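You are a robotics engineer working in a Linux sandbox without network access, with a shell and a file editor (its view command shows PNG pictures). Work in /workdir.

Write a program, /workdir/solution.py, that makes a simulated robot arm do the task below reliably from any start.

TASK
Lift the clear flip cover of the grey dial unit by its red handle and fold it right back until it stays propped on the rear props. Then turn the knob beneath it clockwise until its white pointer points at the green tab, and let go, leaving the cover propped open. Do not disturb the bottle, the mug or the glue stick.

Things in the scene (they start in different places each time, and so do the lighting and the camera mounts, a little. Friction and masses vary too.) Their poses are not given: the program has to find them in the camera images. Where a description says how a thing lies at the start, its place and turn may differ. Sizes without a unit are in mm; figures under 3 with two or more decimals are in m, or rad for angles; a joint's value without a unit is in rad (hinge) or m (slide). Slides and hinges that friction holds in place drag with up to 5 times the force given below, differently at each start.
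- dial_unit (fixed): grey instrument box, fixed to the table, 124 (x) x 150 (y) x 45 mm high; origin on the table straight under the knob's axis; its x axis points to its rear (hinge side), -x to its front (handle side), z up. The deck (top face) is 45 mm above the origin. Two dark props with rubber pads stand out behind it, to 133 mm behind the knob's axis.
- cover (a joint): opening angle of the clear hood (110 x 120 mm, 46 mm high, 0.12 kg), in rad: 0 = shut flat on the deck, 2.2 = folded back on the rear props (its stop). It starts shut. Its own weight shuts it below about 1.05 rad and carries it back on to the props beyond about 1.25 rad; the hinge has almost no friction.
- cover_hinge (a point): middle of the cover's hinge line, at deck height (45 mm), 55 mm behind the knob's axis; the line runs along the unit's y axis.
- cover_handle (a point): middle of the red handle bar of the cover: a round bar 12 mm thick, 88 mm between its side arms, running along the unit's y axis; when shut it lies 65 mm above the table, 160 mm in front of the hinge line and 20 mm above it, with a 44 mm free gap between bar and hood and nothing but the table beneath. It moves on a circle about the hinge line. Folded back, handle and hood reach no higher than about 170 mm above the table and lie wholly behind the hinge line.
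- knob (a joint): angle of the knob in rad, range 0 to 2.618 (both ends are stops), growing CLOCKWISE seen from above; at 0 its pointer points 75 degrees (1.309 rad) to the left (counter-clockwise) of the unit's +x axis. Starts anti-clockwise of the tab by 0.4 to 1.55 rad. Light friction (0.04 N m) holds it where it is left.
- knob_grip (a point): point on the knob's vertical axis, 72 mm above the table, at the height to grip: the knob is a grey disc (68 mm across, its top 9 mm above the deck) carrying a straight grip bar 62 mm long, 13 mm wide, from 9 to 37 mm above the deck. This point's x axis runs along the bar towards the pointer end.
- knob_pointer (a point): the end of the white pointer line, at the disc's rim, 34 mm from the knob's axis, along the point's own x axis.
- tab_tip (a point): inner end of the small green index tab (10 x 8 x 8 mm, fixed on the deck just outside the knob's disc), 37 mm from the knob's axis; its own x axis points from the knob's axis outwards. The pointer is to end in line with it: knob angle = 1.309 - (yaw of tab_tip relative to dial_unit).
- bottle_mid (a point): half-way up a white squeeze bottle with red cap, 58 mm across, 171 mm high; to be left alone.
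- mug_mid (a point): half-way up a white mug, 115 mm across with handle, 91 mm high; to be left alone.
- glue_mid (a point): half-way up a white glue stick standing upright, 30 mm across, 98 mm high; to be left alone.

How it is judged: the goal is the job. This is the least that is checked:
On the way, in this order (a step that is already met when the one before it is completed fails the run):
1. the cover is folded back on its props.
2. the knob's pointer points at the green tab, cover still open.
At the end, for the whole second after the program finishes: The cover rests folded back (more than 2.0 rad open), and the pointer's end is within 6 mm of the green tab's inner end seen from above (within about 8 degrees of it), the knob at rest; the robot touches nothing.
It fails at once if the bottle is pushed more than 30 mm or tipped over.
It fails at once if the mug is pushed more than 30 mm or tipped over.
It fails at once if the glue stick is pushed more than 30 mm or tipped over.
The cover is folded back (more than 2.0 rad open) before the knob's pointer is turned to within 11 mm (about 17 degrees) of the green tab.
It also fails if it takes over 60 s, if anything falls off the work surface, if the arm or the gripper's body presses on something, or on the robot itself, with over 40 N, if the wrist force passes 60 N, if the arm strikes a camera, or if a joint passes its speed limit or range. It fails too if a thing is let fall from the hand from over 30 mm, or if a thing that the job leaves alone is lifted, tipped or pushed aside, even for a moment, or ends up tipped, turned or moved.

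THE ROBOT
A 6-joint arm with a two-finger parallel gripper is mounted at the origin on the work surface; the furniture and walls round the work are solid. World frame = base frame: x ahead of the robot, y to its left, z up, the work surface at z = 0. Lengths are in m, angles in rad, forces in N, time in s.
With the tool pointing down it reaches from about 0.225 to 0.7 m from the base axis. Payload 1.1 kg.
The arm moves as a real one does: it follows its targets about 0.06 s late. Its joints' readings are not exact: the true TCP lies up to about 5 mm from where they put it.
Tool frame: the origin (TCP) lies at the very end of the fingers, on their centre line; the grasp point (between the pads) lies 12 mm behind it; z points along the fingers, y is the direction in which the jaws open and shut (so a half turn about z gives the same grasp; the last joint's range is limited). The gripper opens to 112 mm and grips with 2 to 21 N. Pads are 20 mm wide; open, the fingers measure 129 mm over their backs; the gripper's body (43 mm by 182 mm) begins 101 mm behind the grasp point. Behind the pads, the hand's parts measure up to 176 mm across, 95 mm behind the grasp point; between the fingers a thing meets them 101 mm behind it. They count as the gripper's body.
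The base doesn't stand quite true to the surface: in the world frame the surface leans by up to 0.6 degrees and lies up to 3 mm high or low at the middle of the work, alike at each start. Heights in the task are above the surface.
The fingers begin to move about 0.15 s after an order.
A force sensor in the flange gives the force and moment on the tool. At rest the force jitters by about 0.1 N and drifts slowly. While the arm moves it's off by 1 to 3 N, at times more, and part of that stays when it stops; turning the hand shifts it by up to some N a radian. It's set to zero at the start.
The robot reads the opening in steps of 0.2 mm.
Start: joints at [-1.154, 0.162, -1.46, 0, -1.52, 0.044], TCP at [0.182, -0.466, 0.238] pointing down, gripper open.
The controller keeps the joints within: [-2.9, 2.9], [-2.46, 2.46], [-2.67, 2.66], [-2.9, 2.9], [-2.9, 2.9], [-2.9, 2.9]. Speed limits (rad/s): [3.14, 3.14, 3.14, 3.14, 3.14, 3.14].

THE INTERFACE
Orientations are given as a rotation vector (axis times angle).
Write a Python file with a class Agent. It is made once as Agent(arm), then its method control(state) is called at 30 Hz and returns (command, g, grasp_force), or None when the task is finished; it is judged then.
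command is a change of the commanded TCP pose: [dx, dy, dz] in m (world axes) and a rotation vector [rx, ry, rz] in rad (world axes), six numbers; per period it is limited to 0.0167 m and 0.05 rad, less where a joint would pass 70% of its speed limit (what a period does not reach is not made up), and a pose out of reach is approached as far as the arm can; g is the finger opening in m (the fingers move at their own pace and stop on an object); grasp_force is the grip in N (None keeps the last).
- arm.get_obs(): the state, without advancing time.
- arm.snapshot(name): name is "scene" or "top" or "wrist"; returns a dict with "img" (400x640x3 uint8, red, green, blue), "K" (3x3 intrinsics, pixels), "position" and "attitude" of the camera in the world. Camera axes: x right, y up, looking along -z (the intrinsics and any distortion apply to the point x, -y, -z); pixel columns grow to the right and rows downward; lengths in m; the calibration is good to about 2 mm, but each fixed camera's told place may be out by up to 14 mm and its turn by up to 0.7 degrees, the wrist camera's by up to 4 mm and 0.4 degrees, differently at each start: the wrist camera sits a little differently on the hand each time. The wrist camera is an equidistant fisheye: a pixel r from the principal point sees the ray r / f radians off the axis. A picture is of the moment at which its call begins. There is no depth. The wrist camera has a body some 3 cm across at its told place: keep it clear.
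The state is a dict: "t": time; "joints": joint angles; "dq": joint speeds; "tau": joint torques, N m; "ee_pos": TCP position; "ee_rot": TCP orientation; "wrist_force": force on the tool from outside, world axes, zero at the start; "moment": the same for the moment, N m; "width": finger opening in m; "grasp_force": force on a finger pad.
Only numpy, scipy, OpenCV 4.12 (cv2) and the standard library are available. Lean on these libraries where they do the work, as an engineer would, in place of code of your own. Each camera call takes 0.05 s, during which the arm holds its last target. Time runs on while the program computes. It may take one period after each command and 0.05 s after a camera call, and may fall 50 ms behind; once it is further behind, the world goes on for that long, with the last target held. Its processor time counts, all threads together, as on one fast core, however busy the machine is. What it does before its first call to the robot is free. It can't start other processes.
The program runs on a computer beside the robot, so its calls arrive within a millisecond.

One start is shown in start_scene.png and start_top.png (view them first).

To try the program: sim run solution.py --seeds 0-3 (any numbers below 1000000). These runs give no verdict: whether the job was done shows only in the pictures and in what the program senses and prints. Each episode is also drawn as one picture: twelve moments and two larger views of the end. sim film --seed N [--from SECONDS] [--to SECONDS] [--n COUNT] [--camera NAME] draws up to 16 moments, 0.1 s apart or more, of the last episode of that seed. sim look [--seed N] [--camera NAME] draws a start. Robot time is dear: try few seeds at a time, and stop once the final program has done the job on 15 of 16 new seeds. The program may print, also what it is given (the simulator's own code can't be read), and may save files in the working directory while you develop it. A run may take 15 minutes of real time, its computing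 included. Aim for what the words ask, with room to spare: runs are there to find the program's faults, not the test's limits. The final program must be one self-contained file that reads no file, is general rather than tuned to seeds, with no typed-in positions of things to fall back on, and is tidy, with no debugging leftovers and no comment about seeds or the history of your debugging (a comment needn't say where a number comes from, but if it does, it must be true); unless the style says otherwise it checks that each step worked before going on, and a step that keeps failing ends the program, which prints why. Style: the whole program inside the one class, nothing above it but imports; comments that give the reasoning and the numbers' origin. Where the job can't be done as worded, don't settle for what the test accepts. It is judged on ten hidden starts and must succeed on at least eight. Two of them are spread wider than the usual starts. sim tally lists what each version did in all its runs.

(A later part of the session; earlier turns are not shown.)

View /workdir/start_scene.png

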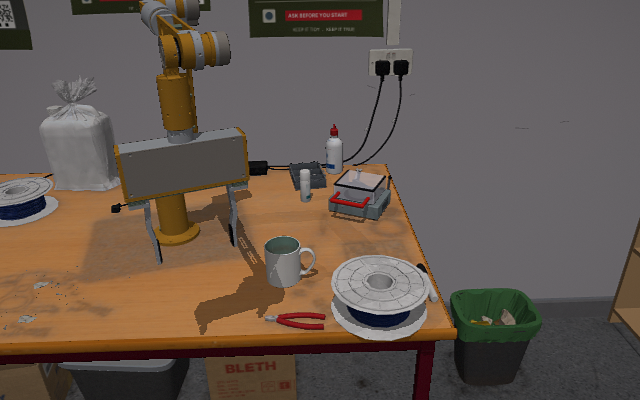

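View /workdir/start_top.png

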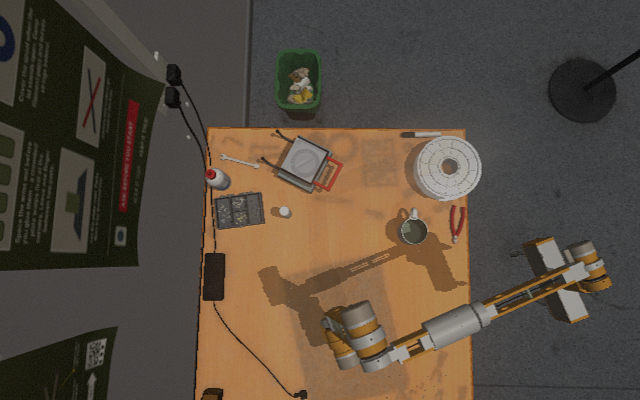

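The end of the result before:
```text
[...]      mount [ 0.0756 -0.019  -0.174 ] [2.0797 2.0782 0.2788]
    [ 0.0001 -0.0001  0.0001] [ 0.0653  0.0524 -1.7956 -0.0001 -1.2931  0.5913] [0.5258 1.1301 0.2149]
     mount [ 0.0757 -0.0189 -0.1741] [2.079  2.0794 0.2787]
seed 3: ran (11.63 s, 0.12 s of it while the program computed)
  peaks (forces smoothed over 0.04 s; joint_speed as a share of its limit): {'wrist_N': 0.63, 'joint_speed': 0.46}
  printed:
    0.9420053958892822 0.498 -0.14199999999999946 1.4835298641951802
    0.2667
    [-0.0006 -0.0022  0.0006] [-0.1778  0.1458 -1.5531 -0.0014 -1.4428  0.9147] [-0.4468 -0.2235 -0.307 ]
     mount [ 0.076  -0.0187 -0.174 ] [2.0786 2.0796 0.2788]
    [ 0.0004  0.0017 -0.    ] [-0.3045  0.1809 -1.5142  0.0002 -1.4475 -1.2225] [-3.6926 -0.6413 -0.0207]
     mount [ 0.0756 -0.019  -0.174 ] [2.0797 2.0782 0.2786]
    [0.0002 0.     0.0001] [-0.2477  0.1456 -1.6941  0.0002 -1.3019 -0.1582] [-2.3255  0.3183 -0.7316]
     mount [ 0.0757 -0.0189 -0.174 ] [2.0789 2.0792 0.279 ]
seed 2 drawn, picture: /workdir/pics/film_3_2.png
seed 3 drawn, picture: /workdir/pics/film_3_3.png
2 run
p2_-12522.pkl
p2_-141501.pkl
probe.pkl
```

```bash
cd /workdir; python3 -c "
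import pickle,cv2,numpy as np,glob
rows=[]
for f in ['d/p2_-12522.pkl','d/p2_-141501.pkl']:
    sn,log,h=pickle.load(open(f,'rb'))
    rows.append(np.hstack([sn[i][0]['img'] for i in (1,2,4)]))
cv2.imwrite('m.png',np.vstack(rows)[...,::-1])
cv2.imwrite('m2.png',cv2.resize(sn[3][0]['img'][...,::-1],None,fx=2.5,fy=2.5,interpolation=cv2.INTER_CUBIC))
"
```

View /workdir/m.png

View /workdir/m2.png

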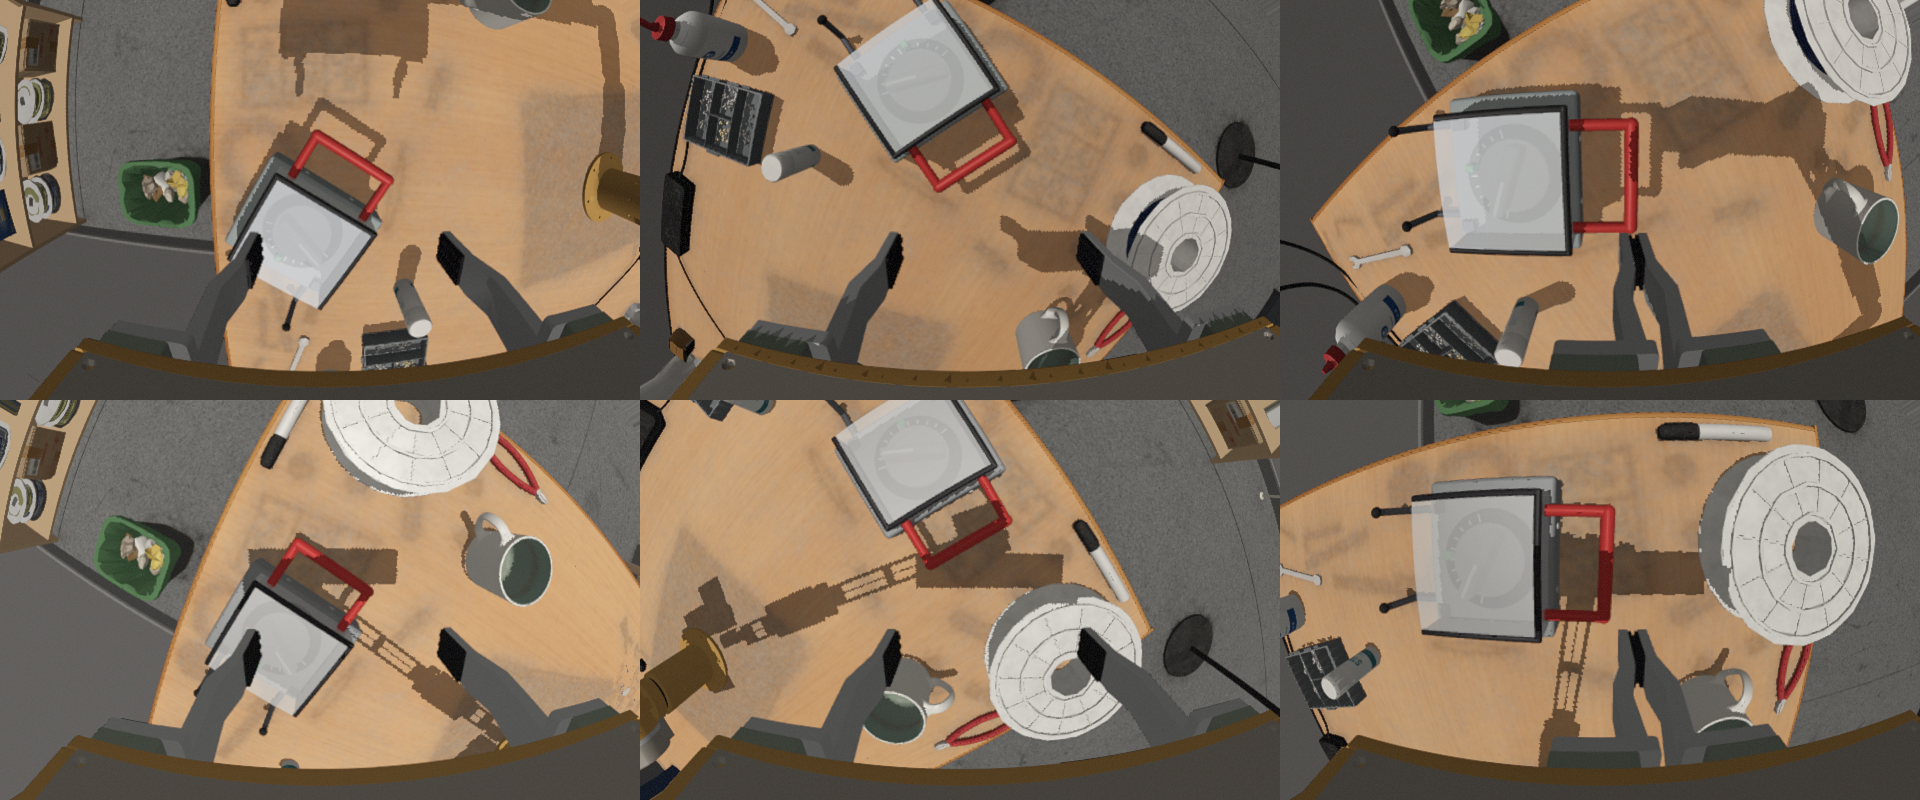

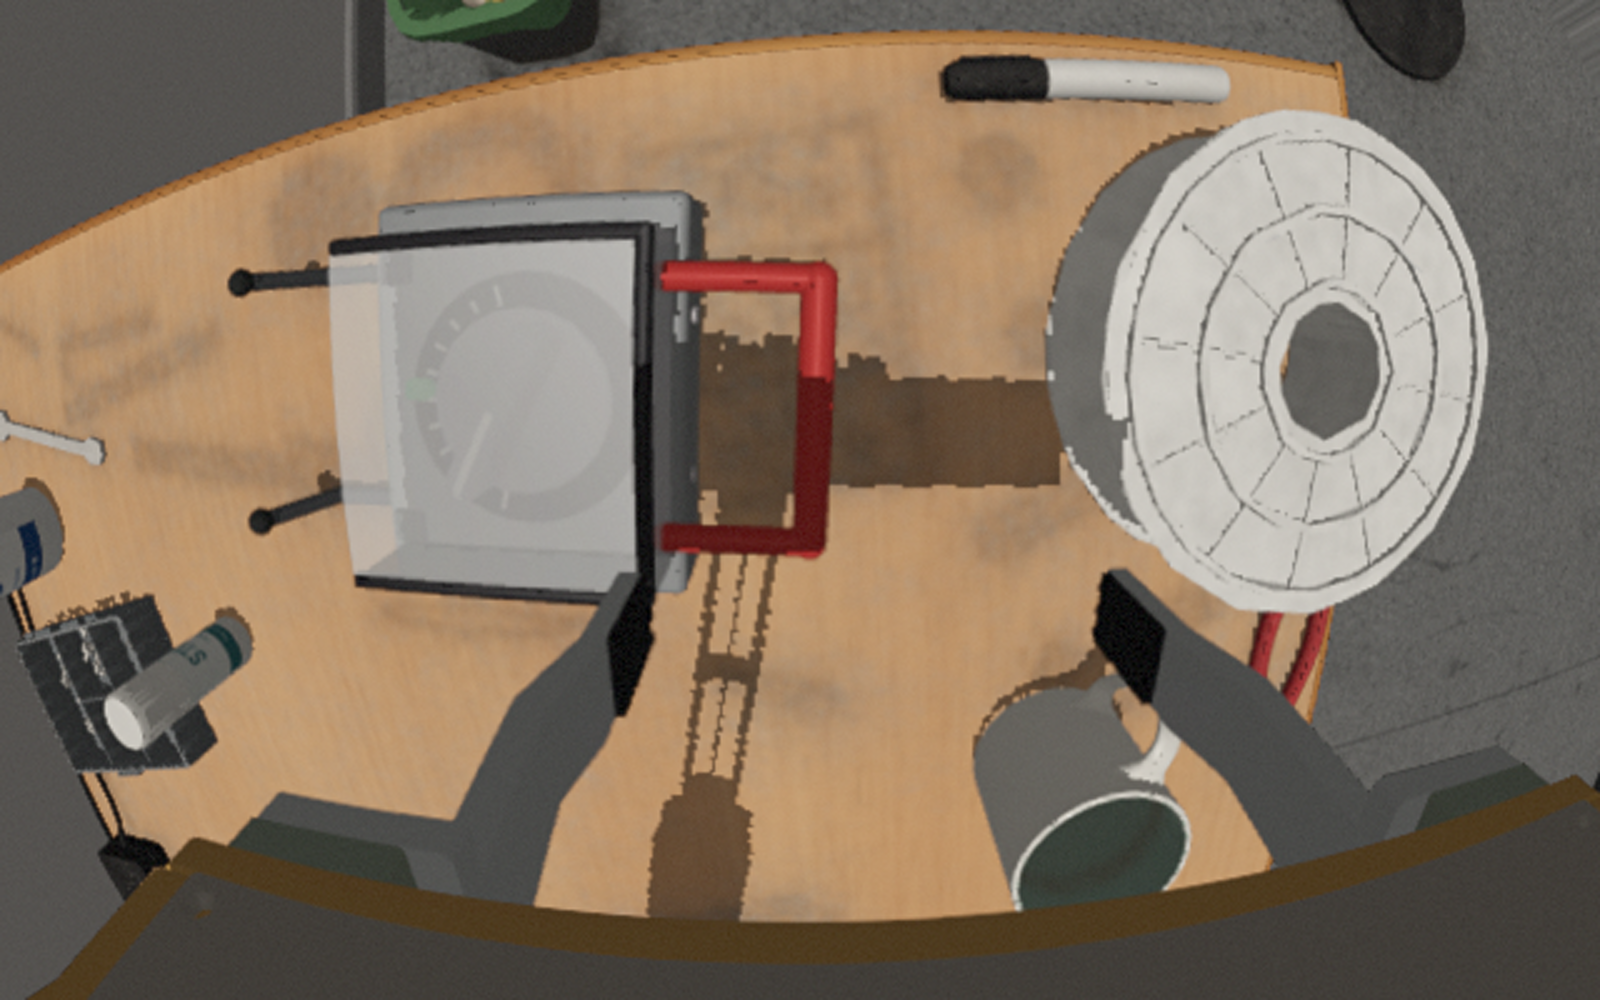

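```bash
cd /workdir; cat > fit.py <<'E'
import numpy as np,pickle,cv2
from scipy.spatial.transform import Rotation as R
from scipy.optimize import least_squares
np.set_printoptions(precision=4,suppress=True,linewidth=150)
def sample(v,ch,P):
    c=R.from_rotvec(v['attitude']).inv().apply(P.reshape(-1,3)-v['position'])*[1,-1,-1]
    r=np.hypot(c[:,0],c[:,1]);uv=c[:,:2]*(np.arctan2(r,c[:,2])/r)[:,None]*v['K'][0,0]+v['K'][:2,2]
    uv=uv.reshape(*P.shape[:-1],2).astype('f4');return cv2.remap(ch,uv,None,cv2.INTER_LINEAR)
def red(v):
    im=v['img'].astype('f4'); return np.clip((im[...,0]-2*im[...,1]+im[...,2])/(im.sum(2)+30),0,1)
def model(p,w):
    r=R.from_euler('z',p[3])
    A=[[0,y,0] for y in np.linspace(-.03,.03,13)]+[[x,s*w,0] for s in(1,-1) for x in np.linspace(.014,.034,6)]
    D=[[0,1,0]]*13+[[1,0,0]]*12
    return r.apply(A)+p[:3],r.apply(D)
for f,i0 in [('d/p2_-12522.pkl',0),('d/p2_-141501.pkl',0)]:
    sn,log,h=pickle.load(open(f,'rb'));V=sn[1:4]
    for mode in('1','2','3','all','mount','mount_w'):
        vs=[V[int(mode)-1]] if mode in '123' else V
        p=np.array([h[0],h[1],.065,h[2],0,0,.044]);p0=p.copy()
        for it in range(4):
            obs=[]
            for v,st in vs:
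                A,D=model(p,p[6]);Re=R.from_rotvec(st['ee_rot'])
                A=A-Re.apply([p[4],p[5],0])
                n=np.cross(D,A-v['position']);n/=np.linalg.norm(n,axis=1)[:,None]
                s=np.linspace(-1,1,81)*(.025 if it==0 else .012)
                w=np.clip((sample(v,red(v),A[:,None]+s[None,:,None]*n[:,None])-.15)/.2,0,1)
                ok=w.sum(1)>3;M=A+n*((w@s)/(w.sum(1)+1e-9))[:,None]
                obs.append((v['position'],Re,M-v['position'],ok));wd=w.sum(1)*(s[1]-s[0])
            def res(p):
                out=[];A,D=model(p,p[6])
                for c,Re,ray,ok in obs:
                    n=np.cross(D,ray);n/=np.linalg.norm(n,axis=1)[:,None]
                    out.append(((A-c-Re.apply([p[4],p[5],0]))*n).sum(1)[ok])
                k=[0,0,1 if mode in'123' else 0,0]+([.01]*2 if 'mount' in mode else [100]*2)+[0 if mode=='mount_w' else 100]
                return np.r_[np.hstack(out),(p-p0)*k]
            o=least_squares(res,p,loss='soft_l1',f_scale=.0005);p=o.x
        print(mode,p,'rms',np.sqrt(np.mean(o.fun**2))*1e3,wd[[3,15,21]])
E
python3 fit.py
```

```text
1 [ 0.4619 -0.0062  0.0653  1.0644 -0.     -0.      0.044 ] rms 0.15281843736570752 [0.0099 0.0085 0.009 ]
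2 [ 0.4604 -0.0139  0.0655  1.0604  0.      0.      0.044 ] rms 0.17511695078753484 [0.0098 0.0081 0.0094]
3 [ 0.4591 -0.01    0.0656  1.06   -0.      0.      0.044 ] rms 0.18829192340254144 [0.0106 0.0083 0.0094]
all [ 0.4617 -0.0106  0.0737  1.0608  0.     -0.      0.044 ] rms 1.8253940153097512 [0.0105 0.008  0.0091]
mount [ 0.4637 -0.0106  0.0669  1.0617  0.0042 -0.0015  0.044 ] rms 0.1629241496865182 [0.0105 0.0082 0.0093]
mount_w [ 0.4636 -0.0105  0.0651  1.0617  0.0044 -0.0017  0.0443] rms 0.1592697112938796 [0.0106 0.0083 0.0094]
1 [ 0.4936 -0.1247  0.0677  1.4474 -0.     -0.      0.044 ] rms 0.5370476296471344 [0.0105 0.0079 0.0087]
2 [ 0.4932 -0.1274  0.0669  1.4476  0.      0.      0.044 ] rms 0.4193819169141107 [0.0105 0.0078 0.0084]
3 [ 0.493  -0.1266  0.0682  1.447  -0.      0.      0.044 ] rms 0.5921751416953885 [0.0112 0.009  0.0086]
all [ 0.4936 -0.1265  0.0715  1.4482  0.      0.      0.044 ] rms 0.6141868675166786 [0.011  0.0089 0.0085]
mount [ 0.4944 -0.1263  0.0699  1.4484  0.0013  0.      0.044 ] rms 0.22979596724792112 [0.0111 0.0089 0.0086]
mount_w [ 0.4943 -0.1262  0.0673  1.4494  0.0016 -0.0001  0.0444] rms 0.2203785496904029 [0.0108 0.0085 0.0084]
```

```bash
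cd /workdir; cat > solution.py <<'E'
import cv2
import numpy as np
from scipy.optimize import least_squares
from scipy.spatial.transform import Rotation


class Agent:
    """Folds the dial unit's cover back, then turns its knob to the green tab.

    The job is one generator that yields a pose change per control period.
    Positions are kept in the frame that the arm's own readings give, and are
    measured with the wrist camera, so the arm's 5 mm absolute error drops out.
    """

    class Failure(Exception):
        """A step that keeps failing; its text says why."""

    RATE = 30
    TRIES = 3

    # Sizes from the task, in the unit's frame (x to the rear, z up).
    HINGE = np.array([0.055, 0.0, 0.045])
    HINGE_TO_HANDLE = np.array([-0.160, 0.0, 0.020])
    HANDLE_Z = 0.065
    HANDLE_HALF_SPAN = 0.044
    HANDLE_THICKNESS = 0.012
    COVER_STOP = 2.2
    BAR_WIDTH = 0.013
    BAR_TOP = 0.082
    TAB_TOP = 0.053

    # Finger tips pass 40 mm over the bottle and the open cover (both 170 mm).
    TRAVEL_Z = 0.21
    # 14 mm of play on each side of either bar, while the inner finger's back
    # (29 mm out) stays well inside the 44 mm gap between handle and hood.
    OPENING = 0.040
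    # The round handle turns between the pads and may roll towards their tips,
    # so it is taken deeper than the usual 12 mm.
    HANDLE_DEPTH = 0.022
    # The hand ends leaning towards the unit's front: its 182 mm wide body then
    # overhangs the folded handle by 40 mm, not 91, and keeps off the wall.
    END_LEAN = 0.45
    # Above the 1 to 3 N by which the force sensor is off while the arm moves.
    FORCE_BAND = 3.5

    def __init__(self, arm):
        self.arm = arm
        self.state = None
        self.opening = 0.11
        self.grip_force = 8.0
        self.mount_error = np.zeros(3)  # of the wrist camera, tool frame
        self.origin = None              # of the unit
        self.yaw = None
        self.job = self.run()

    def control(self, state):
        self.state = state
        try:
            return next(self.job), self.opening, self.grip_force
        except StopIteration:
            return None
        except self.Failure as reason:
            print(f"Gave up: {reason}")
            return None

    # ------------------------------------------------------------- the job

    def run(self):
        yield from self.locate_unit()
        yield from self.open_cover()
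        yield from self.set_knob()

    def locate_unit(self):
        """Find the handle from overhead, then measure it from close by."""
        for _ in range(self.TRIES):
            score, handle, yaw = self.search_handle(self.look("top"))
            yield from self.wait(0.1)
            if score > 0.6:
                break
        else:
            raise self.Failure("the overhead camera shows no red handle")

        for _ in range(self.TRIES):
            # Turning the hand between views moves the camera's mounting error
            # round with it, which separates that error from the handle's place.
            heading = self.pick_heading(handle, yaw + np.pi / 2)
            views = []
            for turn in (-1.0, 1.0, 0.0):
                hand = self.pointing_down(heading + turn)
                yield from self.travel(self.viewpoint(handle, hand), hand)
                views.append(self.look("wrist"))
            handle, yaw, mount_error, good = self.fit_handle(views, handle, yaw)
            yield from self.wait(0.1)
            if good:
                self.yaw = yaw
                self.mount_error = self.mount_error + mount_error
                self.origin = handle - Rotation.from_euler("z", yaw).apply(
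                    self.HINGE + self.HINGE_TO_HANDLE)
                return
        raise self.Failure("the wrist camera's views do not fit the handle")

    def open_cover(self):
        heading = self.pick_heading(self.handle_at(0.0), self.yaw + np.pi / 2)
        for _ in range(self.TRIES):
            tcp, hand = self.cover_pose(0.0, heading)
            zero = yield from self.grasp(tcp, hand, self.HANDLE_THICKNESS, 8.0)
            held = zero is not None and (yield from self.fold_back(heading, zero))
            yield from self.let_go()
            upright = self.pointing_down(heading)
            yield from self.travel(self.viewpoint(self.origin, upright), upright)
            view = self.look("wrist")
            if self.handle_seen(view, self.COVER_STOP):
                return
        raise self.Failure("the cover does not stay on its props")

    def fold_back(self, heading, zero):
        """Carry the held handle round the hinge until the props take it."""
        def path(angle):
            return self.cover_pose(angle, heading)

        # 0.1 rad short of the stop is 16 mm, more than the errors add up to.
        near = self.COVER_STOP - 0.1
        if not (yield from self.follow(path, self.ramp(0.0, near, 6.0), zero)):
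            return False
        yield from self.wait(0.4)
        # Go on at 16 mm/s until the props push back. The force is zeroed anew,
        # for the swing has shifted the sensor.
        zero = self.state["wrist_force"]
        angles = np.arange(near, self.COVER_STOP + 0.1, 0.1 / self.RATE)
        for a, b in zip(angles, angles[1:]):
            step = self.difference(path(a), path(b))
            against = (zero - self.state["wrist_force"]) @ step[:3]
            if against > 3.0 * np.linalg.norm(step[:3]):
                break
            yield step
        return True

    def set_knob(self):
        yield from self.wait(0.1)

    # ------------------------------------------------------------ geometry

    def in_world(self, point):
        return self.origin + Rotation.from_euler("z", self.yaw).apply(point)

    def handle_at(self, angle, along=0.0):
        """A point on the handle bar's axis with the cover open by this angle."""
        arm = Rotation.from_euler("y", angle).apply(self.HINGE_TO_HANDLE)
        return self.in_world(self.HINGE + arm + np.multiply.outer(along, [0, 1, 0]))

    def cover_pose(self, angle, heading):
        """TCP pose that holds the handle; the bar itself serves as a pivot."""
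        hinge_axis = np.array([-np.sin(self.yaw), np.cos(self.yaw), 0.0])
        # Upright at first, over the mug's side; leaning only past the top.
        lean = self.END_LEAN * np.clip((angle - 1.0) / (self.COVER_STOP - 1.0), 0, 1) ** 2
        hand = Rotation.from_rotvec(-lean * hinge_axis) * self.pointing_down(heading)
        return self.handle_at(angle) + hand.apply([0, 0, self.HANDLE_DEPTH]), hand

    @staticmethod
    def pointing_down(heading):
        """Tool orientation with z straight down and x at this world yaw."""
        return Rotation.from_euler("xz", [np.pi, heading])

    @staticmethod
    def wrap(angle):
        return (angle + np.pi) % (2 * np.pi) - np.pi

    def pick_heading(self, place, heading):
        """Of a heading and its half turn, the one with the last joint nearer 0."""
        bearing = np.arctan2(place[1], place[0])
        return bearing + self.wrap(2 * (heading - bearing)) / 2

    def viewpoint(self, target, hand):
        """TCP position from which the camera sees the target clear of the fingers."""
        # The snapshots put the camera 76 mm along tool x and 19 mm against y.
        return np.array([*target[:2], self.TRAVEL_Z]) - hand.apply([0.060, -0.019, 0])

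    # -------------------------------------------------------------- motion

    def pose(self):
        return self.state["ee_pos"], Rotation.from_rotvec(self.state["ee_rot"])

    @staticmethod
    def difference(start, end):
        return np.r_[end[0] - start[0], (end[1] * start[1].inv()).as_rotvec()]

    def ramp(self, start, end, seconds):
        """Minimum-jerk values from start to end, one per period."""
        u = np.linspace(0, 1, int(seconds * self.RATE) + 2)
        return start + (end - start) * u ** 3 * (10 - 15 * u + 6 * u ** 2)

    def wait(self, seconds):
        for _ in range(round(seconds * self.RATE)):
            yield np.zeros(6)

    def move(self, tcp, hand, speed=0.2, zero=None):
        """Move straight at this mean speed. Given the force sensor's zero, stop
        at a touch. Returns whether the pose was reached."""
        for _ in range(self.TRIES):
            gap = self.difference(self.pose(), (tcp, hand))
            distance, turn = np.linalg.norm(gap[:3]), np.linalg.norm(gap[3:])
            if distance < 0.001 and turn < 0.005:
                return True
            # A mean of 0.75 rad/s peaks just under the 0.05 rad per period allowed.
            seconds = max(distance / speed, turn / 0.75, 0.2, 1.8 * distance ** 0.5)
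            for share in np.diff(self.ramp(0, 1, seconds)):
                if zero is not None and np.linalg.norm(self.state["wrist_force"] - zero) > 8:
                    return False
                yield gap * share
            yield from self.wait(0.25)
        return np.linalg.norm(self.state["ee_pos"] - tcp) < 0.003

    def travel(self, tcp, hand):
        if not (yield from self.move(tcp, hand)):
            raise self.Failure(f"the arm cannot reach {np.round(tcp, 3)}")

    def give_way(self, zero):
        """A step that yields to the force beyond the sensor's error."""
        force = self.state["wrist_force"] - zero
        size = np.linalg.norm(force)
        speed = min(0.001 * max(size - self.FORCE_BAND, 0.0), 0.02)
        return np.r_[force / max(size, 1e-6) * speed / self.RATE, 0, 0, 0]

    def follow(self, path, values, zero):
        """Follow path(value) compliantly; False if the grip is lost or it jams."""
        for a, b in zip(values, values[1:]):
            # 30 N is half the wrist's limit; 6 mm is half of either bar.
            if (np.linalg.norm(self.state["wrist_force"] - zero) > 30
                    or self.state["width"] < 0.006):
                return False
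            yield self.difference(path(a), path(b)) + self.give_way(zero)
        return True

    def grasp(self, tcp, hand, thickness, force):
        """Come down on a bar and close on it. Returns the force sensor's zero
        for this hand orientation, or None if the bar is not in the hand."""
        self.opening, self.grip_force = self.OPENING, force
        yield from self.travel(np.array([*tcp[:2], self.TRAVEL_Z]), hand)
        yield from self.travel(tcp + [0, 0, 0.045], hand)
        zero = self.state["wrist_force"]
        if not (yield from self.move(tcp, hand, speed=0.035, zero=zero)):
            return None
        zero = self.state["wrist_force"]
        self.opening = 0.0
        for _ in range(self.RATE):
            yield self.give_way(zero)
        return zero if abs(self.state["width"] - thickness) < 0.004 else None

    def let_go(self):
        """Open, and draw the fingers out along their length to travel height."""
        self.opening = self.OPENING
        yield from self.wait(0.7)
        tcp, hand = self.pose()
        back = -hand.apply([0, 0, 1])
        yield from self.travel(tcp + back * max(self.TRAVEL_Z - tcp[2], 0.04) / back[2], hand)

    # -------------------------------------------------------------- vision

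    def look(self, name):
        shot = self.arm.snapshot(name)
        view = dict(shot, fisheye=name == "wrist", hand=self.pose()[1],
                    img=shot["img"].astype(np.float32))
        if view["fisheye"]:
            view["position"] = shot["position"] + view["hand"].apply(self.mount_error)
        return view

    @staticmethod
    def sample(view, image, points):
        """The image's values at a 2-D array of world points."""
        rays = Rotation.from_rotvec(view["attitude"]).inv().apply(
            points.reshape(-1, 3) - view["position"]) * [1, -1, -1]
        if view["fisheye"]:
            radius = np.hypot(rays[:, 0], rays[:, 1]) + 1e-12
            scale = np.arctan2(radius, rays[:, 2]) / radius
        else:
            scale = 1 / rays[:, 2]
        pixels = rays[:, :2] * scale[:, None] * np.diag(view["K"])[:2] + view["K"][:2, 2]
        pixels = pixels.reshape(*points.shape[:2], 2).astype(np.float32)
        return cv2.remap(image, pixels, None, cv2.INTER_LINEAR)

    @staticmethod
    def redness(view):
        """1 on the handle, lit or shaded; 0 on greys and on the orange table,
        whose green lies half-way between its red and its blue."""
        r, g, b = cv2.split(view["img"])
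        return np.clip(((r - 2 * g + b) / (r + g + b + 30) - 0.15) / 0.2, 0, 1)

    def search_handle(self, view):
        """Match the handle's U shape over all that the arm can reach; the shape
        tells it from other red things. Returns (score, middle, unit's yaw)."""
        cell, half = 0.003, 25
        x, y = np.meshgrid(np.arange(-0.1, 0.8, cell), np.arange(-0.75, 0.75, cell))
        plane = np.dstack([x, y, np.full_like(x, self.HANDLE_Z)])
        red = cv2.GaussianBlur(self.sample(view, self.redness(view), plane), (0, 0), 1)
        nearby = cv2.sqrBoxFilter(red, -1, (2 * half + 1,) * 2, normalize=False)
        nearby = nearby[half:-half, half:-half]
        a, b = np.meshgrid(*[np.arange(-half, half + 1) * cell] * 2)
        best = (0.0, None, None)
        for yaw in np.radians(np.arange(0, 360, 5)):
            u = a * np.cos(yaw) + b * np.sin(yaw)
            v = np.abs(b * np.cos(yaw) - a * np.sin(yaw))
            bar = (np.abs(u) < 0.006) & (v < self.HANDLE_HALF_SPAN + 0.004)
            arms = (u > 0) & (u < 0.05) & (np.abs(v - self.HANDLE_HALF_SPAN) < 0.004)
            shape = cv2.GaussianBlur((bar | arms).astype(np.float32), (0, 0), 1)
            # Dice overlap: 1 for a perfect match, and 0 where nothing is red.
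            overlap = 2 * cv2.matchTemplate(red, shape, cv2.TM_CCORR)
            _, score, _, (col, row) = cv2.minMaxLoc(overlap / (nearby + np.sum(shape ** 2)))
            if score > best[0]:
                best = (score, plane[row + half, col + half], yaw)
        return best

    def fit_handle(self, views, handle, yaw):
        """Fit the centre lines of the bar and its arms to the wrist views.
        Returns (middle, unit's yaw, camera's mounting error, fit is good)."""
        # Points on the three rods, clear of the corners and of the hood.
        points = np.array([[0, y, 0] for y in np.linspace(-0.024, 0.024, 13)]
                          + [[x, side * self.HANDLE_HALF_SPAN, 0] for side in (1, -1)
                             for x in np.linspace(0.014, 0.034, 6)])
        directions = np.array([[0, 1, 0]] * 13 + [[1, 0, 0]] * 12)

        def rods(fit, view):
            """The rods' points from the camera, and their directions."""
            turn = Rotation.from_euler("z", fit[3])
            camera = view["position"] + view["hand"].apply([*fit[4:], 0])
            return turn.apply(points) + fit[:3] - camera, turn.apply(directions)

        def across(along, rays):
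            normals = np.cross(along, rays)
            return normals / np.linalg.norm(normals, axis=1, keepdims=True)

        def misses(fit, sightings):
            out = []
            for view, (seen, found) in zip(views, sightings):
                rays, along = rods(fit, view)
                out.append(np.sum(rays * across(along, seen), axis=1)[found])
            # Weak pulls keep the fit defined when little of the handle is found.
            return np.r_[np.concatenate(out), 0.01 * (fit - start)]

        fit = start = np.r_[handle, yaw, 0, 0]
        # The first sweeps span the overhead camera's error: 14 mm plus 0.7
        # degrees over its 1.3 m, and the arm's 5 mm.
        for reach in (0.04, 0.025, 0.012, 0.012):
            offsets = np.linspace(-reach, reach, 81)
            sightings = []
            for view in views:
                rays, along = rods(fit, view)
                normals = across(along, rays)
                lines = view["position"] + rays[:, None] + offsets[:, None] * normals[:, None]
                red = self.sample(view, self.redness(view), lines)
                width = red.mean(axis=1) * 2 * reach
                middle = red @ offsets / (red.sum(axis=1) + 1e-9)
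                sightings.append((rays + middle[:, None] * normals,
                                  (width > 0.005) & (width < 0.016)))
            result = least_squares(misses, fit, args=(sightings,), loss="soft_l1", f_scale=0.0005)
            fit = result.x
        good = (all(found.mean() > 0.7 for _, found in sightings)
                and np.std(result.fun) < 0.001 and abs(fit[2] - self.HANDLE_Z) < 0.018)
        return fit[:3], fit[3], np.r_[fit[4:], 0], good

    def handle_seen(self, view, angle):
        """Whether the red bar shows where this cover angle puts it (0.08 rad is 13 mm)."""
        along = np.linspace(-0.035, 0.035, 15)
        points = np.array([self.handle_at(angle + d, along) for d in np.linspace(-0.08, 0.08, 17)])
        return np.mean(self.sample(view, self.redness(view), points).max(axis=0) > 0.5) > 0.6
E
cat > dbg_tail.py <<'E'


import pickle
_A=Agent
class Agent(_A):
    def __init__(s,arm):
        super().__init__(arm); s.log=[]; s.views=[]; np.set_printoptions(precision=4,suppress=True,linewidth=150); s.ph=''
    def look(s,n):
        v=super().look(n); w=dict(v,img=v['img'].astype('u1'),t=s.state['t']); s.views.append(w); return v
    def search_handle(s,v):
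        r=super().search_handle(v); print('top',r); return r
    def fit_handle(s,*a):
        r=super().fit_handle(*a); print('fit',round(s.state['t'],1),r); return r
    def handle_seen(s,v,a):
        r=super().handle_seen(v,a); print('seen',round(s.state['t'],1),a,r); return r
    def grasp(s,*a):
        r=yield from super().grasp(*a); print('grasp',round(s.state['t'],1),r,s.state['width'],s.state['wrist_force'],s.state['joints']); return r
    def fold_back(s,h,z):
        r=yield from super().fold_back(h,z)
        p,hand=s.pose(); b=Rotation.from_euler('z',-s.yaw).apply(p-hand.apply([0,0,s.HANDLE_DEPTH])-s.origin)-s.HINGE
        print('fold',round(s.state['t'],1),r,'angle %.3f radius %.4f y %.4f'%(np.arctan2(b[2],-b[0])-np.arctan2(20,160),np.hypot(b[0],b[2]),b[1]),s.state['width']); return r
    def read_knob(s,*a):
        r=super().read_knob(*a); print('knob',round(s.state['t'],1),r if r is None else (r[0]-s.origin,np.degrees(s.wrap(np.array(r[1:])-s.yaw)))); return r
    def control(s,st):
        r=super().control(st); s.log.append((st,r))
        if r is None:
            n='d/r_%d.pkl'%(abs(s.views[0]['position'][0])*1e6); print(n)
            pickle.dump((s.views,s.log,s.origin,s.yaw,s.mount_error),open(n,'wb'))
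        return r
E
cat > tt.py <<'E'
import pickle,cv2,numpy as np
from solution import Agent
sn,log=pickle.load(open('d/probe.pkl','rb'));v=sn['top'];v['fisheye']=False;a=Agent(None)
for i in range(1,13):
    v['img']=cv2.imread(f'pics/look_{i}.png')[...,::-1].astype('f4');print(i,a.search_handle(v))
for f in ['d/p2_-12522.pkl','d/p2_-141501.pkl']:
    from scipy.spatial.transform import Rotation as R
    sn,log,h=pickle.load(open(f,'rb'))
    V=[dict(v,img=v['img'].astype('f4'),fisheye=True,hand=R.from_rotvec(s['ee_rot'])) for v,s in sn[1:4]]
    r0=a.fit_handle(V,np.r_[h[:2],.065],h[2]);print(r0)
    for d in (.02,.03,.035):
      print(d,[int(a.fit_handle(V,r0[0]+d*np.array([np.cos(t),np.sin(t),0]),h[2]+.05)[3]) for t in np.arange(0,6.28,.4)])
E
python3 tt.py
```

```text
1 (0.9838327119050816, array([0.485, 0.12 , 0.065]), np.float64(1.2217304763960306))
2 (0.969467838908438, array([ 0.446, -0.006,  0.065]), np.float64(1.1344640137963142))
3 (0.9736265300845226, array([ 0.473, -0.126,  0.065]), np.float64(1.4835298641951802))
4 (0.9732493783533638, array([ 0.449, -0.057,  0.065]), np.float64(1.3089969389957472))
5 (0.9502255455463544, array([ 0.392, -0.087,  0.065]), np.float64(1.1344640137963142))
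6 (0.9619402451922077, array([ 0.422, -0.111,  0.065]), np.float64(1.3962634015954636))
7 (0.9868095877754247, array([0.482, 0.021, 0.065]), np.float64(1.3089969389957472))
8 (0.9636623163808279, array([0.473, 0.009, 0.065]), np.float64(1.3962634015954636))
9 (0.9480516564601219, array([ 0.515, -0.129,  0.065]), np.float64(1.5707963267948966))
10 (0.9603422607460602, array([ 0.398, -0.129,  0.065]), np.float64(0.9599310885968813))
11 (0.9803079273743595, array([ 0.401, -0.126,  0.065]), np.float64(0.9599310885968813))
12 (0.9601534194199701, array([ 0.389, -0.042,  0.065]), np.float64(1.0471975511965976))
(array([ 0.46368673, -0.01052589,  0.06682171]), np.float64(1.0603014461456275), array([ 0.00417726, -0.00152376,  0.        ]), np.True_)
0.02 [1, 1, 1, 1, 1, 1, 1, 1, 1, 1, 1, 1, 1, 1, 1, 1]
0.03 [1, 1, 1, 1, 1, 1, 1, 1, 1, 1, 1, 1, 1, 1, 1, 1]
0.035 [1, 1, 1, 1, 1, 1, 1, 1, 1, 1, 1, 1, 1, 1, 1, 1]
(array([ 0.49438296, -0.12631665,  0.06991121]), np.float64(1.4495506929260629), array([1.26457496e-03, 2.62811625e-05, 0.00000000e+00]), np.True_)
0.02 [1, 1, 1, 1, 1, 1, 1, 1, 1, 1, 1, 1, 1, 1, 1, 1]
0.03 [1, 1, 1, 1, 1, 1, 1, 1, 1, 1, 1, 0, 0, 1, 1, 1]
0.035 [1, 1, 1, 1, 1, 1, 1, 1, 1, 1, 0, 0, 1, 1, 1, 1]
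```

```bash
cd /workdir; cat solution.py dbg_tail.py > dbg.py; sim run dbg.py --seeds 1
```

```text
seed 1: ran (29.75 s, 0.1 s of it while the program computed)
  peaks (forces smoothed over 0.04 s; joint_speed as a share of its limit): {'wrist_N': 8.26, 'joint_speed': 0.49}
  printed:
    top (0.9838327119050816, array([0.485, 0.12 , 0.065]), np.float64(1.2217304763960306))
    fit 9.7 (array([0.4934, 0.1062, 0.0677]), np.float64(1.2589439935858446), array([0.0027, 0.0026, 0.    ]), np.True_)
    grasp 16.6 [2.9414 5.6771 0.0923] 0.011792 [1.8715 4.1321 1.8492] [ 0.2543  0.3049 -1.7455 -0.0005 -1.0925  0.5714]
    fold 24.2 True angle 2.184 radius 0.1601 y 0.0013 0.011792
    seen 28.3 2.2 True
    d/r_247379.pkl
seed 1 drawn, picture: /workdir/pics/film_4_1.png
1 run
```

View /workdir/pics/film_4_1.png

```bash
cd /workdir; python3 -c "
import pickle,cv2,numpy as np
np.set_printoptions(precision=3,suppress=True,linewidth=150)
V,log,o,y,m=pickle.load(open('d/r_247379.pkl','rb'))
cv2.imwrite('m2.png',cv2.resize(V[-1]['img'][60:330,140:500,::-1],None,fx=4,fy=4,interpolation=cv2.INTER_CUBIC))
for s,r in log[::8]:
    if s['t']>9: print(round(s['t'],1),s['ee_pos'],s['wrist_force'],round(s['width'],4),round(s['grasp_force'],1))
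"; sim film --seed 1 --from 16 --to 26 --n 12
```

View /workdir/m2.png

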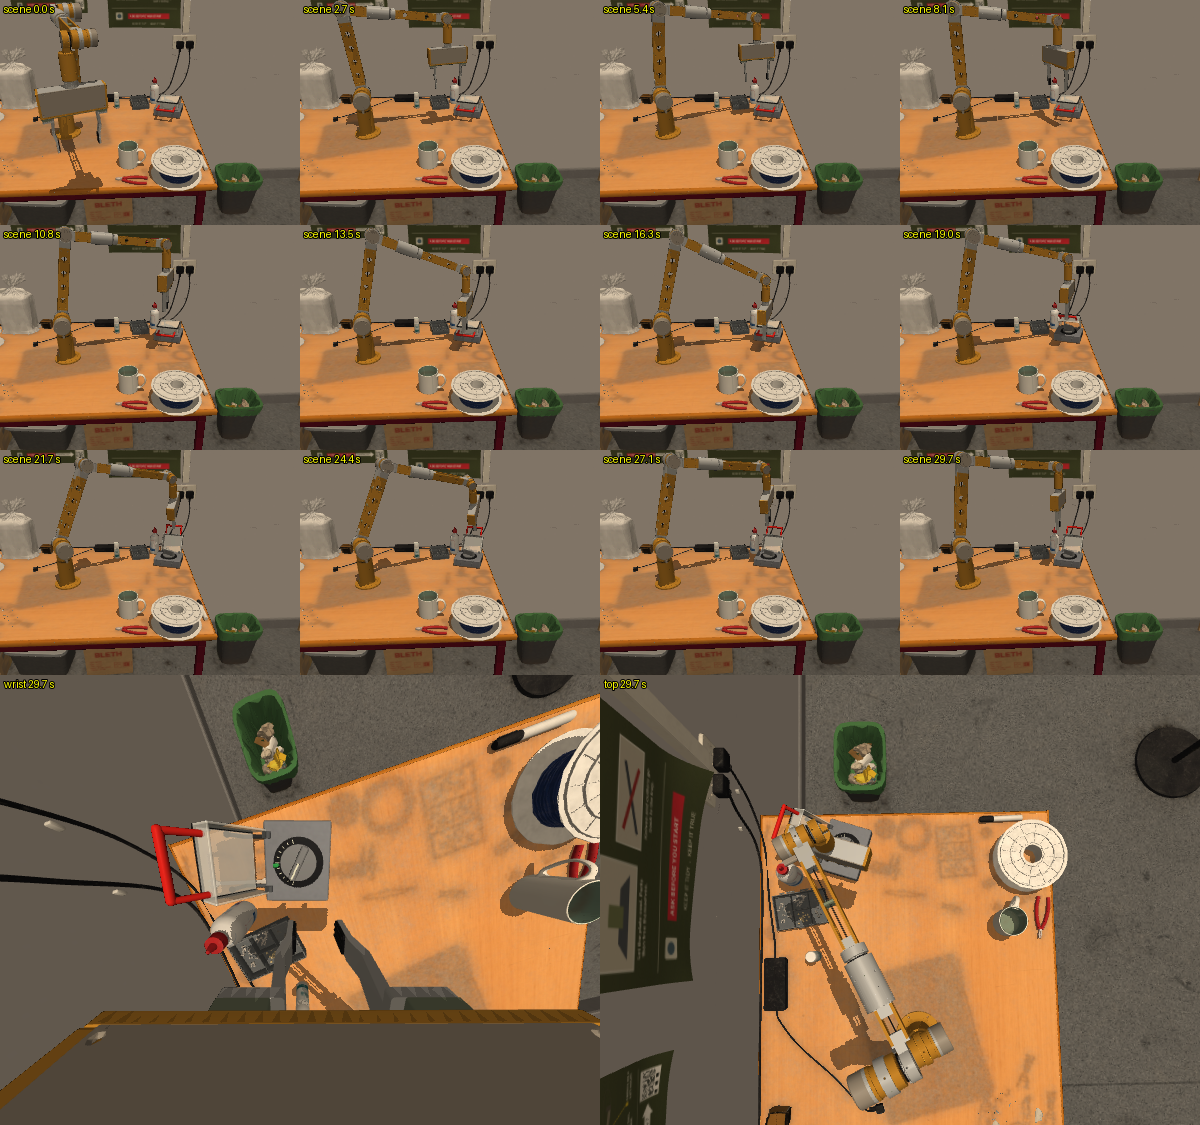

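```text
9.1 [0.428 0.111 0.21 ] [3.78  6.679 0.087] 0.11 0.0
9.3 [0.422 0.123 0.21 ] [2.816 5.896 0.16 ] 0.11 0.0
9.6 [0.422 0.123 0.21 ] [2.814 5.334 0.337] 0.11 0.0
9.9 [0.422 0.122 0.21 ] [2.493 5.256 0.412] 0.11 0.0
10.2 [0.456 0.116 0.21 ] [2.657 6.083 1.329] 0.0954 0.0
10.4 [0.493 0.106 0.209] [2.925 5.869 0.757] 0.06 0.0
10.7 [0.492 0.106 0.21 ] [3.116 5.675 0.276] 0.0401 0.0
11.0 [0.494 0.107 0.21 ] [3.138 5.767 0.268] 0.04 0.0
11.2 [0.494 0.108 0.21 ] [3.104 5.477 0.183] 0.04 0.0
11.5 [0.494 0.107 0.21 ] [3.32  5.69  0.126] 0.04 0.0
11.8 [0.495 0.107 0.209] [3.22  5.774 1.514] 0.04 0.0
12.0 [0.495 0.106 0.142] [3.796 5.244 0.455] 0.04 0.0
12.3 [0.493 0.106 0.092] [2.879 5.834 0.591] 0.04 0.0
12.6 [0.494 0.106 0.092] [2.891 5.6   1.036] 0.04 0.0
12.8 [0.493 0.106 0.09 ] [2.617 5.639 0.507] 0.04 0.0
13.1 [0.493 0.106 0.09 ] [2.844 5.436 0.642] 0.04 0.0
13.4 [0.493 0.106 0.09 ] [3.219 5.701 0.861] 0.04 0.0
13.6 [0.493 0.107 0.09 ] [2.86  5.457 0.548] 0.04 0.0
13.9 [0.494 0.107 0.087] [2.883 5.97  0.402] 0.04 0.0
14.2 [0.494 0.107 0.072] [3.423 5.721 1.472] 0.04 0.0
14.4 [0.493 0.107 0.055] [ 2.864  5.948 -0.157] 0.04 0.0
14.7 [0.494 0.107 0.047] [3.414 5.875 0.45 ] 0.04 0.0
15.0 [0.494 0.106 0.047] [2.918 5.879 0.511] 0.04 0.0
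15.2 [0.494 0.106 0.046] [2.75  5.874 0.52 ] 0.04 0.0
15.5 [0.493 0.106 0.046] [3.049 5.577 0.111] 0.04 0.0
15.8 [0.493 0.106 0.046] [3.126 5.813 0.244] 0.0371 0.0
16.0 [0.493 0.105 0.046] [1.6  3.99 1.05] 0.0118 8.0
16.3 [0.493 0.105 0.046] [2.027 4.25  1.703] 0.0118 8.0
16.6 [0.493 0.105 0.046] [1.871 4.132 1.849] 0.0118 8.0
16.8 [0.493 0.105 0.046] [2.114 4.11  1.456] 0.0118 8.0
17.1 [0.493 0.105 0.046] [2.882 4.582 1.273] 0.0118 8.0
17.4 [0.493 0.106 0.049] [ 4.43   4.289 -1.556] 0.0118 8.0
17.6 [0.494 0.107 0.057] [ 3.232  4.561 -1.012] 0.0118 8.0
17.9 [0.494 0.11  0.068] [ 3.815  4.048 -0.694] 0.0118 8.0
18.2 [0.496 0.114 0.082] [ 3.488  3.059 -0.039] 0.0118 8.0
18.4 [0.498 0.121 0.099] [2.458 1.971 0.455] 0.0118 8.0
18.7 [0.501 0.131 0.118] [1.214 0.798 2.431] 0.0118 8.0
19.0 [0.506 0.146 0.139] [0.405 1.536 2.961] 0.0118 8.0
19.2 [0.512 0.165 0.157] [0.488 1.074 4.382] 0.0118 8.0
19.5 [0.519 0.187 0.172] [0.39  3.241 4.815] 0.0118 8.0
19.8 [0.526 0.212 0.181] [2.018 3.541 2.953] 0.0118 8.0
20.0 [0.534 0.237 0.186] [2.587 4.401 1.576] 0.0118 8.0
20.3 [0.542 0.262 0.187] [ 3.08   4.412 -0.854] 0.0118 8.0
20.6 [0.55  0.286 0.186] [2.351 4.032 0.542] 0.0118 8.0
20.8 [0.557 0.308 0.182] [ 1.386  3.603 -0.686] 0.0118 8.0
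21.1 [0.563 0.326 0.176] [ 1.768  3.753 -0.255] 0.0118 8.0
21.4 [0.567 0.339 0.17 ] [1.96  3.551 0.623] 0.0118 8.0
21.6 [0.57  0.348 0.164] [1.032 3.936 1.167] 0.0118 8.0
21.9 [0.572 0.354 0.16 ] [-0.129  4.367  1.582] 0.0118 8.0
22.2 [0.573 0.357 0.158] [-0.076  4.819  1.338] 0.0118 8.0
22.4 [0.573 0.358 0.157] [-0.811  4.791  1.605] 0.0118 8.0
22.7 [0.573 0.358 0.157] [-1.347  5.147  1.935] 0.0118 8.0
23.0 [0.573 0.358 0.157] [-1.608  5.718  2.072] 0.0118 8.0
23.2 [0.574 0.36  0.155] [-1.421  5.676  2.187] 0.0118 8.0
23.5 [0.575 0.364 0.152] [-2.44   5.97   2.025] 0.0118 8.0
23.8 [0.576 0.367 0.149] [-1.949  5.58   1.883] 0.0118 8.0
24.0 [0.577 0.37  0.147] [-1.93   5.726  1.536] 0.0118 8.0
24.3 [0.577 0.37  0.146] [-5.13   3.006  4.697] 0.0118 8.0
24.6 [0.583 0.366 0.145] [1.83  3.121 0.541] 0.0348 0.0
24.8 [0.58  0.37  0.144] [2.104 3.203 0.528] 0.04 0.0
25.1 [0.574 0.369 0.151] [ 3.428  3.536 -0.901] 0.04 0.0
25.4 [0.57  0.345 0.208] [2.385 2.32  1.319] 0.04 0.0
25.6 [0.569 0.344 0.211] [2.229 3.114 0.588] 0.04 0.0
25.9 [0.57  0.341 0.211] [2.052 3.898 0.426] 0.04 0.0
26.2 [0.57  0.339 0.21 ] [2.238 3.223 0.464] 0.04 0.0
26.4 [0.57  0.339 0.21 ] [2.37  2.798 0.253] 0.04 0.0
26.7 [0.57 0.34 0.21] [2.295 3.026 0.512] 0.04 0.0
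27.0 [0.553 0.32  0.209] [2.785 4.208 0.728] 0.04 0.0
27.2 [0.497 0.253 0.21 ] [2.495 5.248 1.223] 0.04 0.0
27.5 [0.463 0.21  0.21 ] [2.372 5.317 0.344] 0.04 0.0
27.8 [0.463 0.208 0.21 ] [2.871 6.06  0.56 ] 0.04 0.0
28.0 [0.462 0.207 0.21 ] [3.305 5.972 0.528] 0.04 0.0
28.3 [0.462 0.207 0.21 ] [3.423 6.078 0.304] 0.04 0.0
picture: /workdir/pics/part_0_1.png
```

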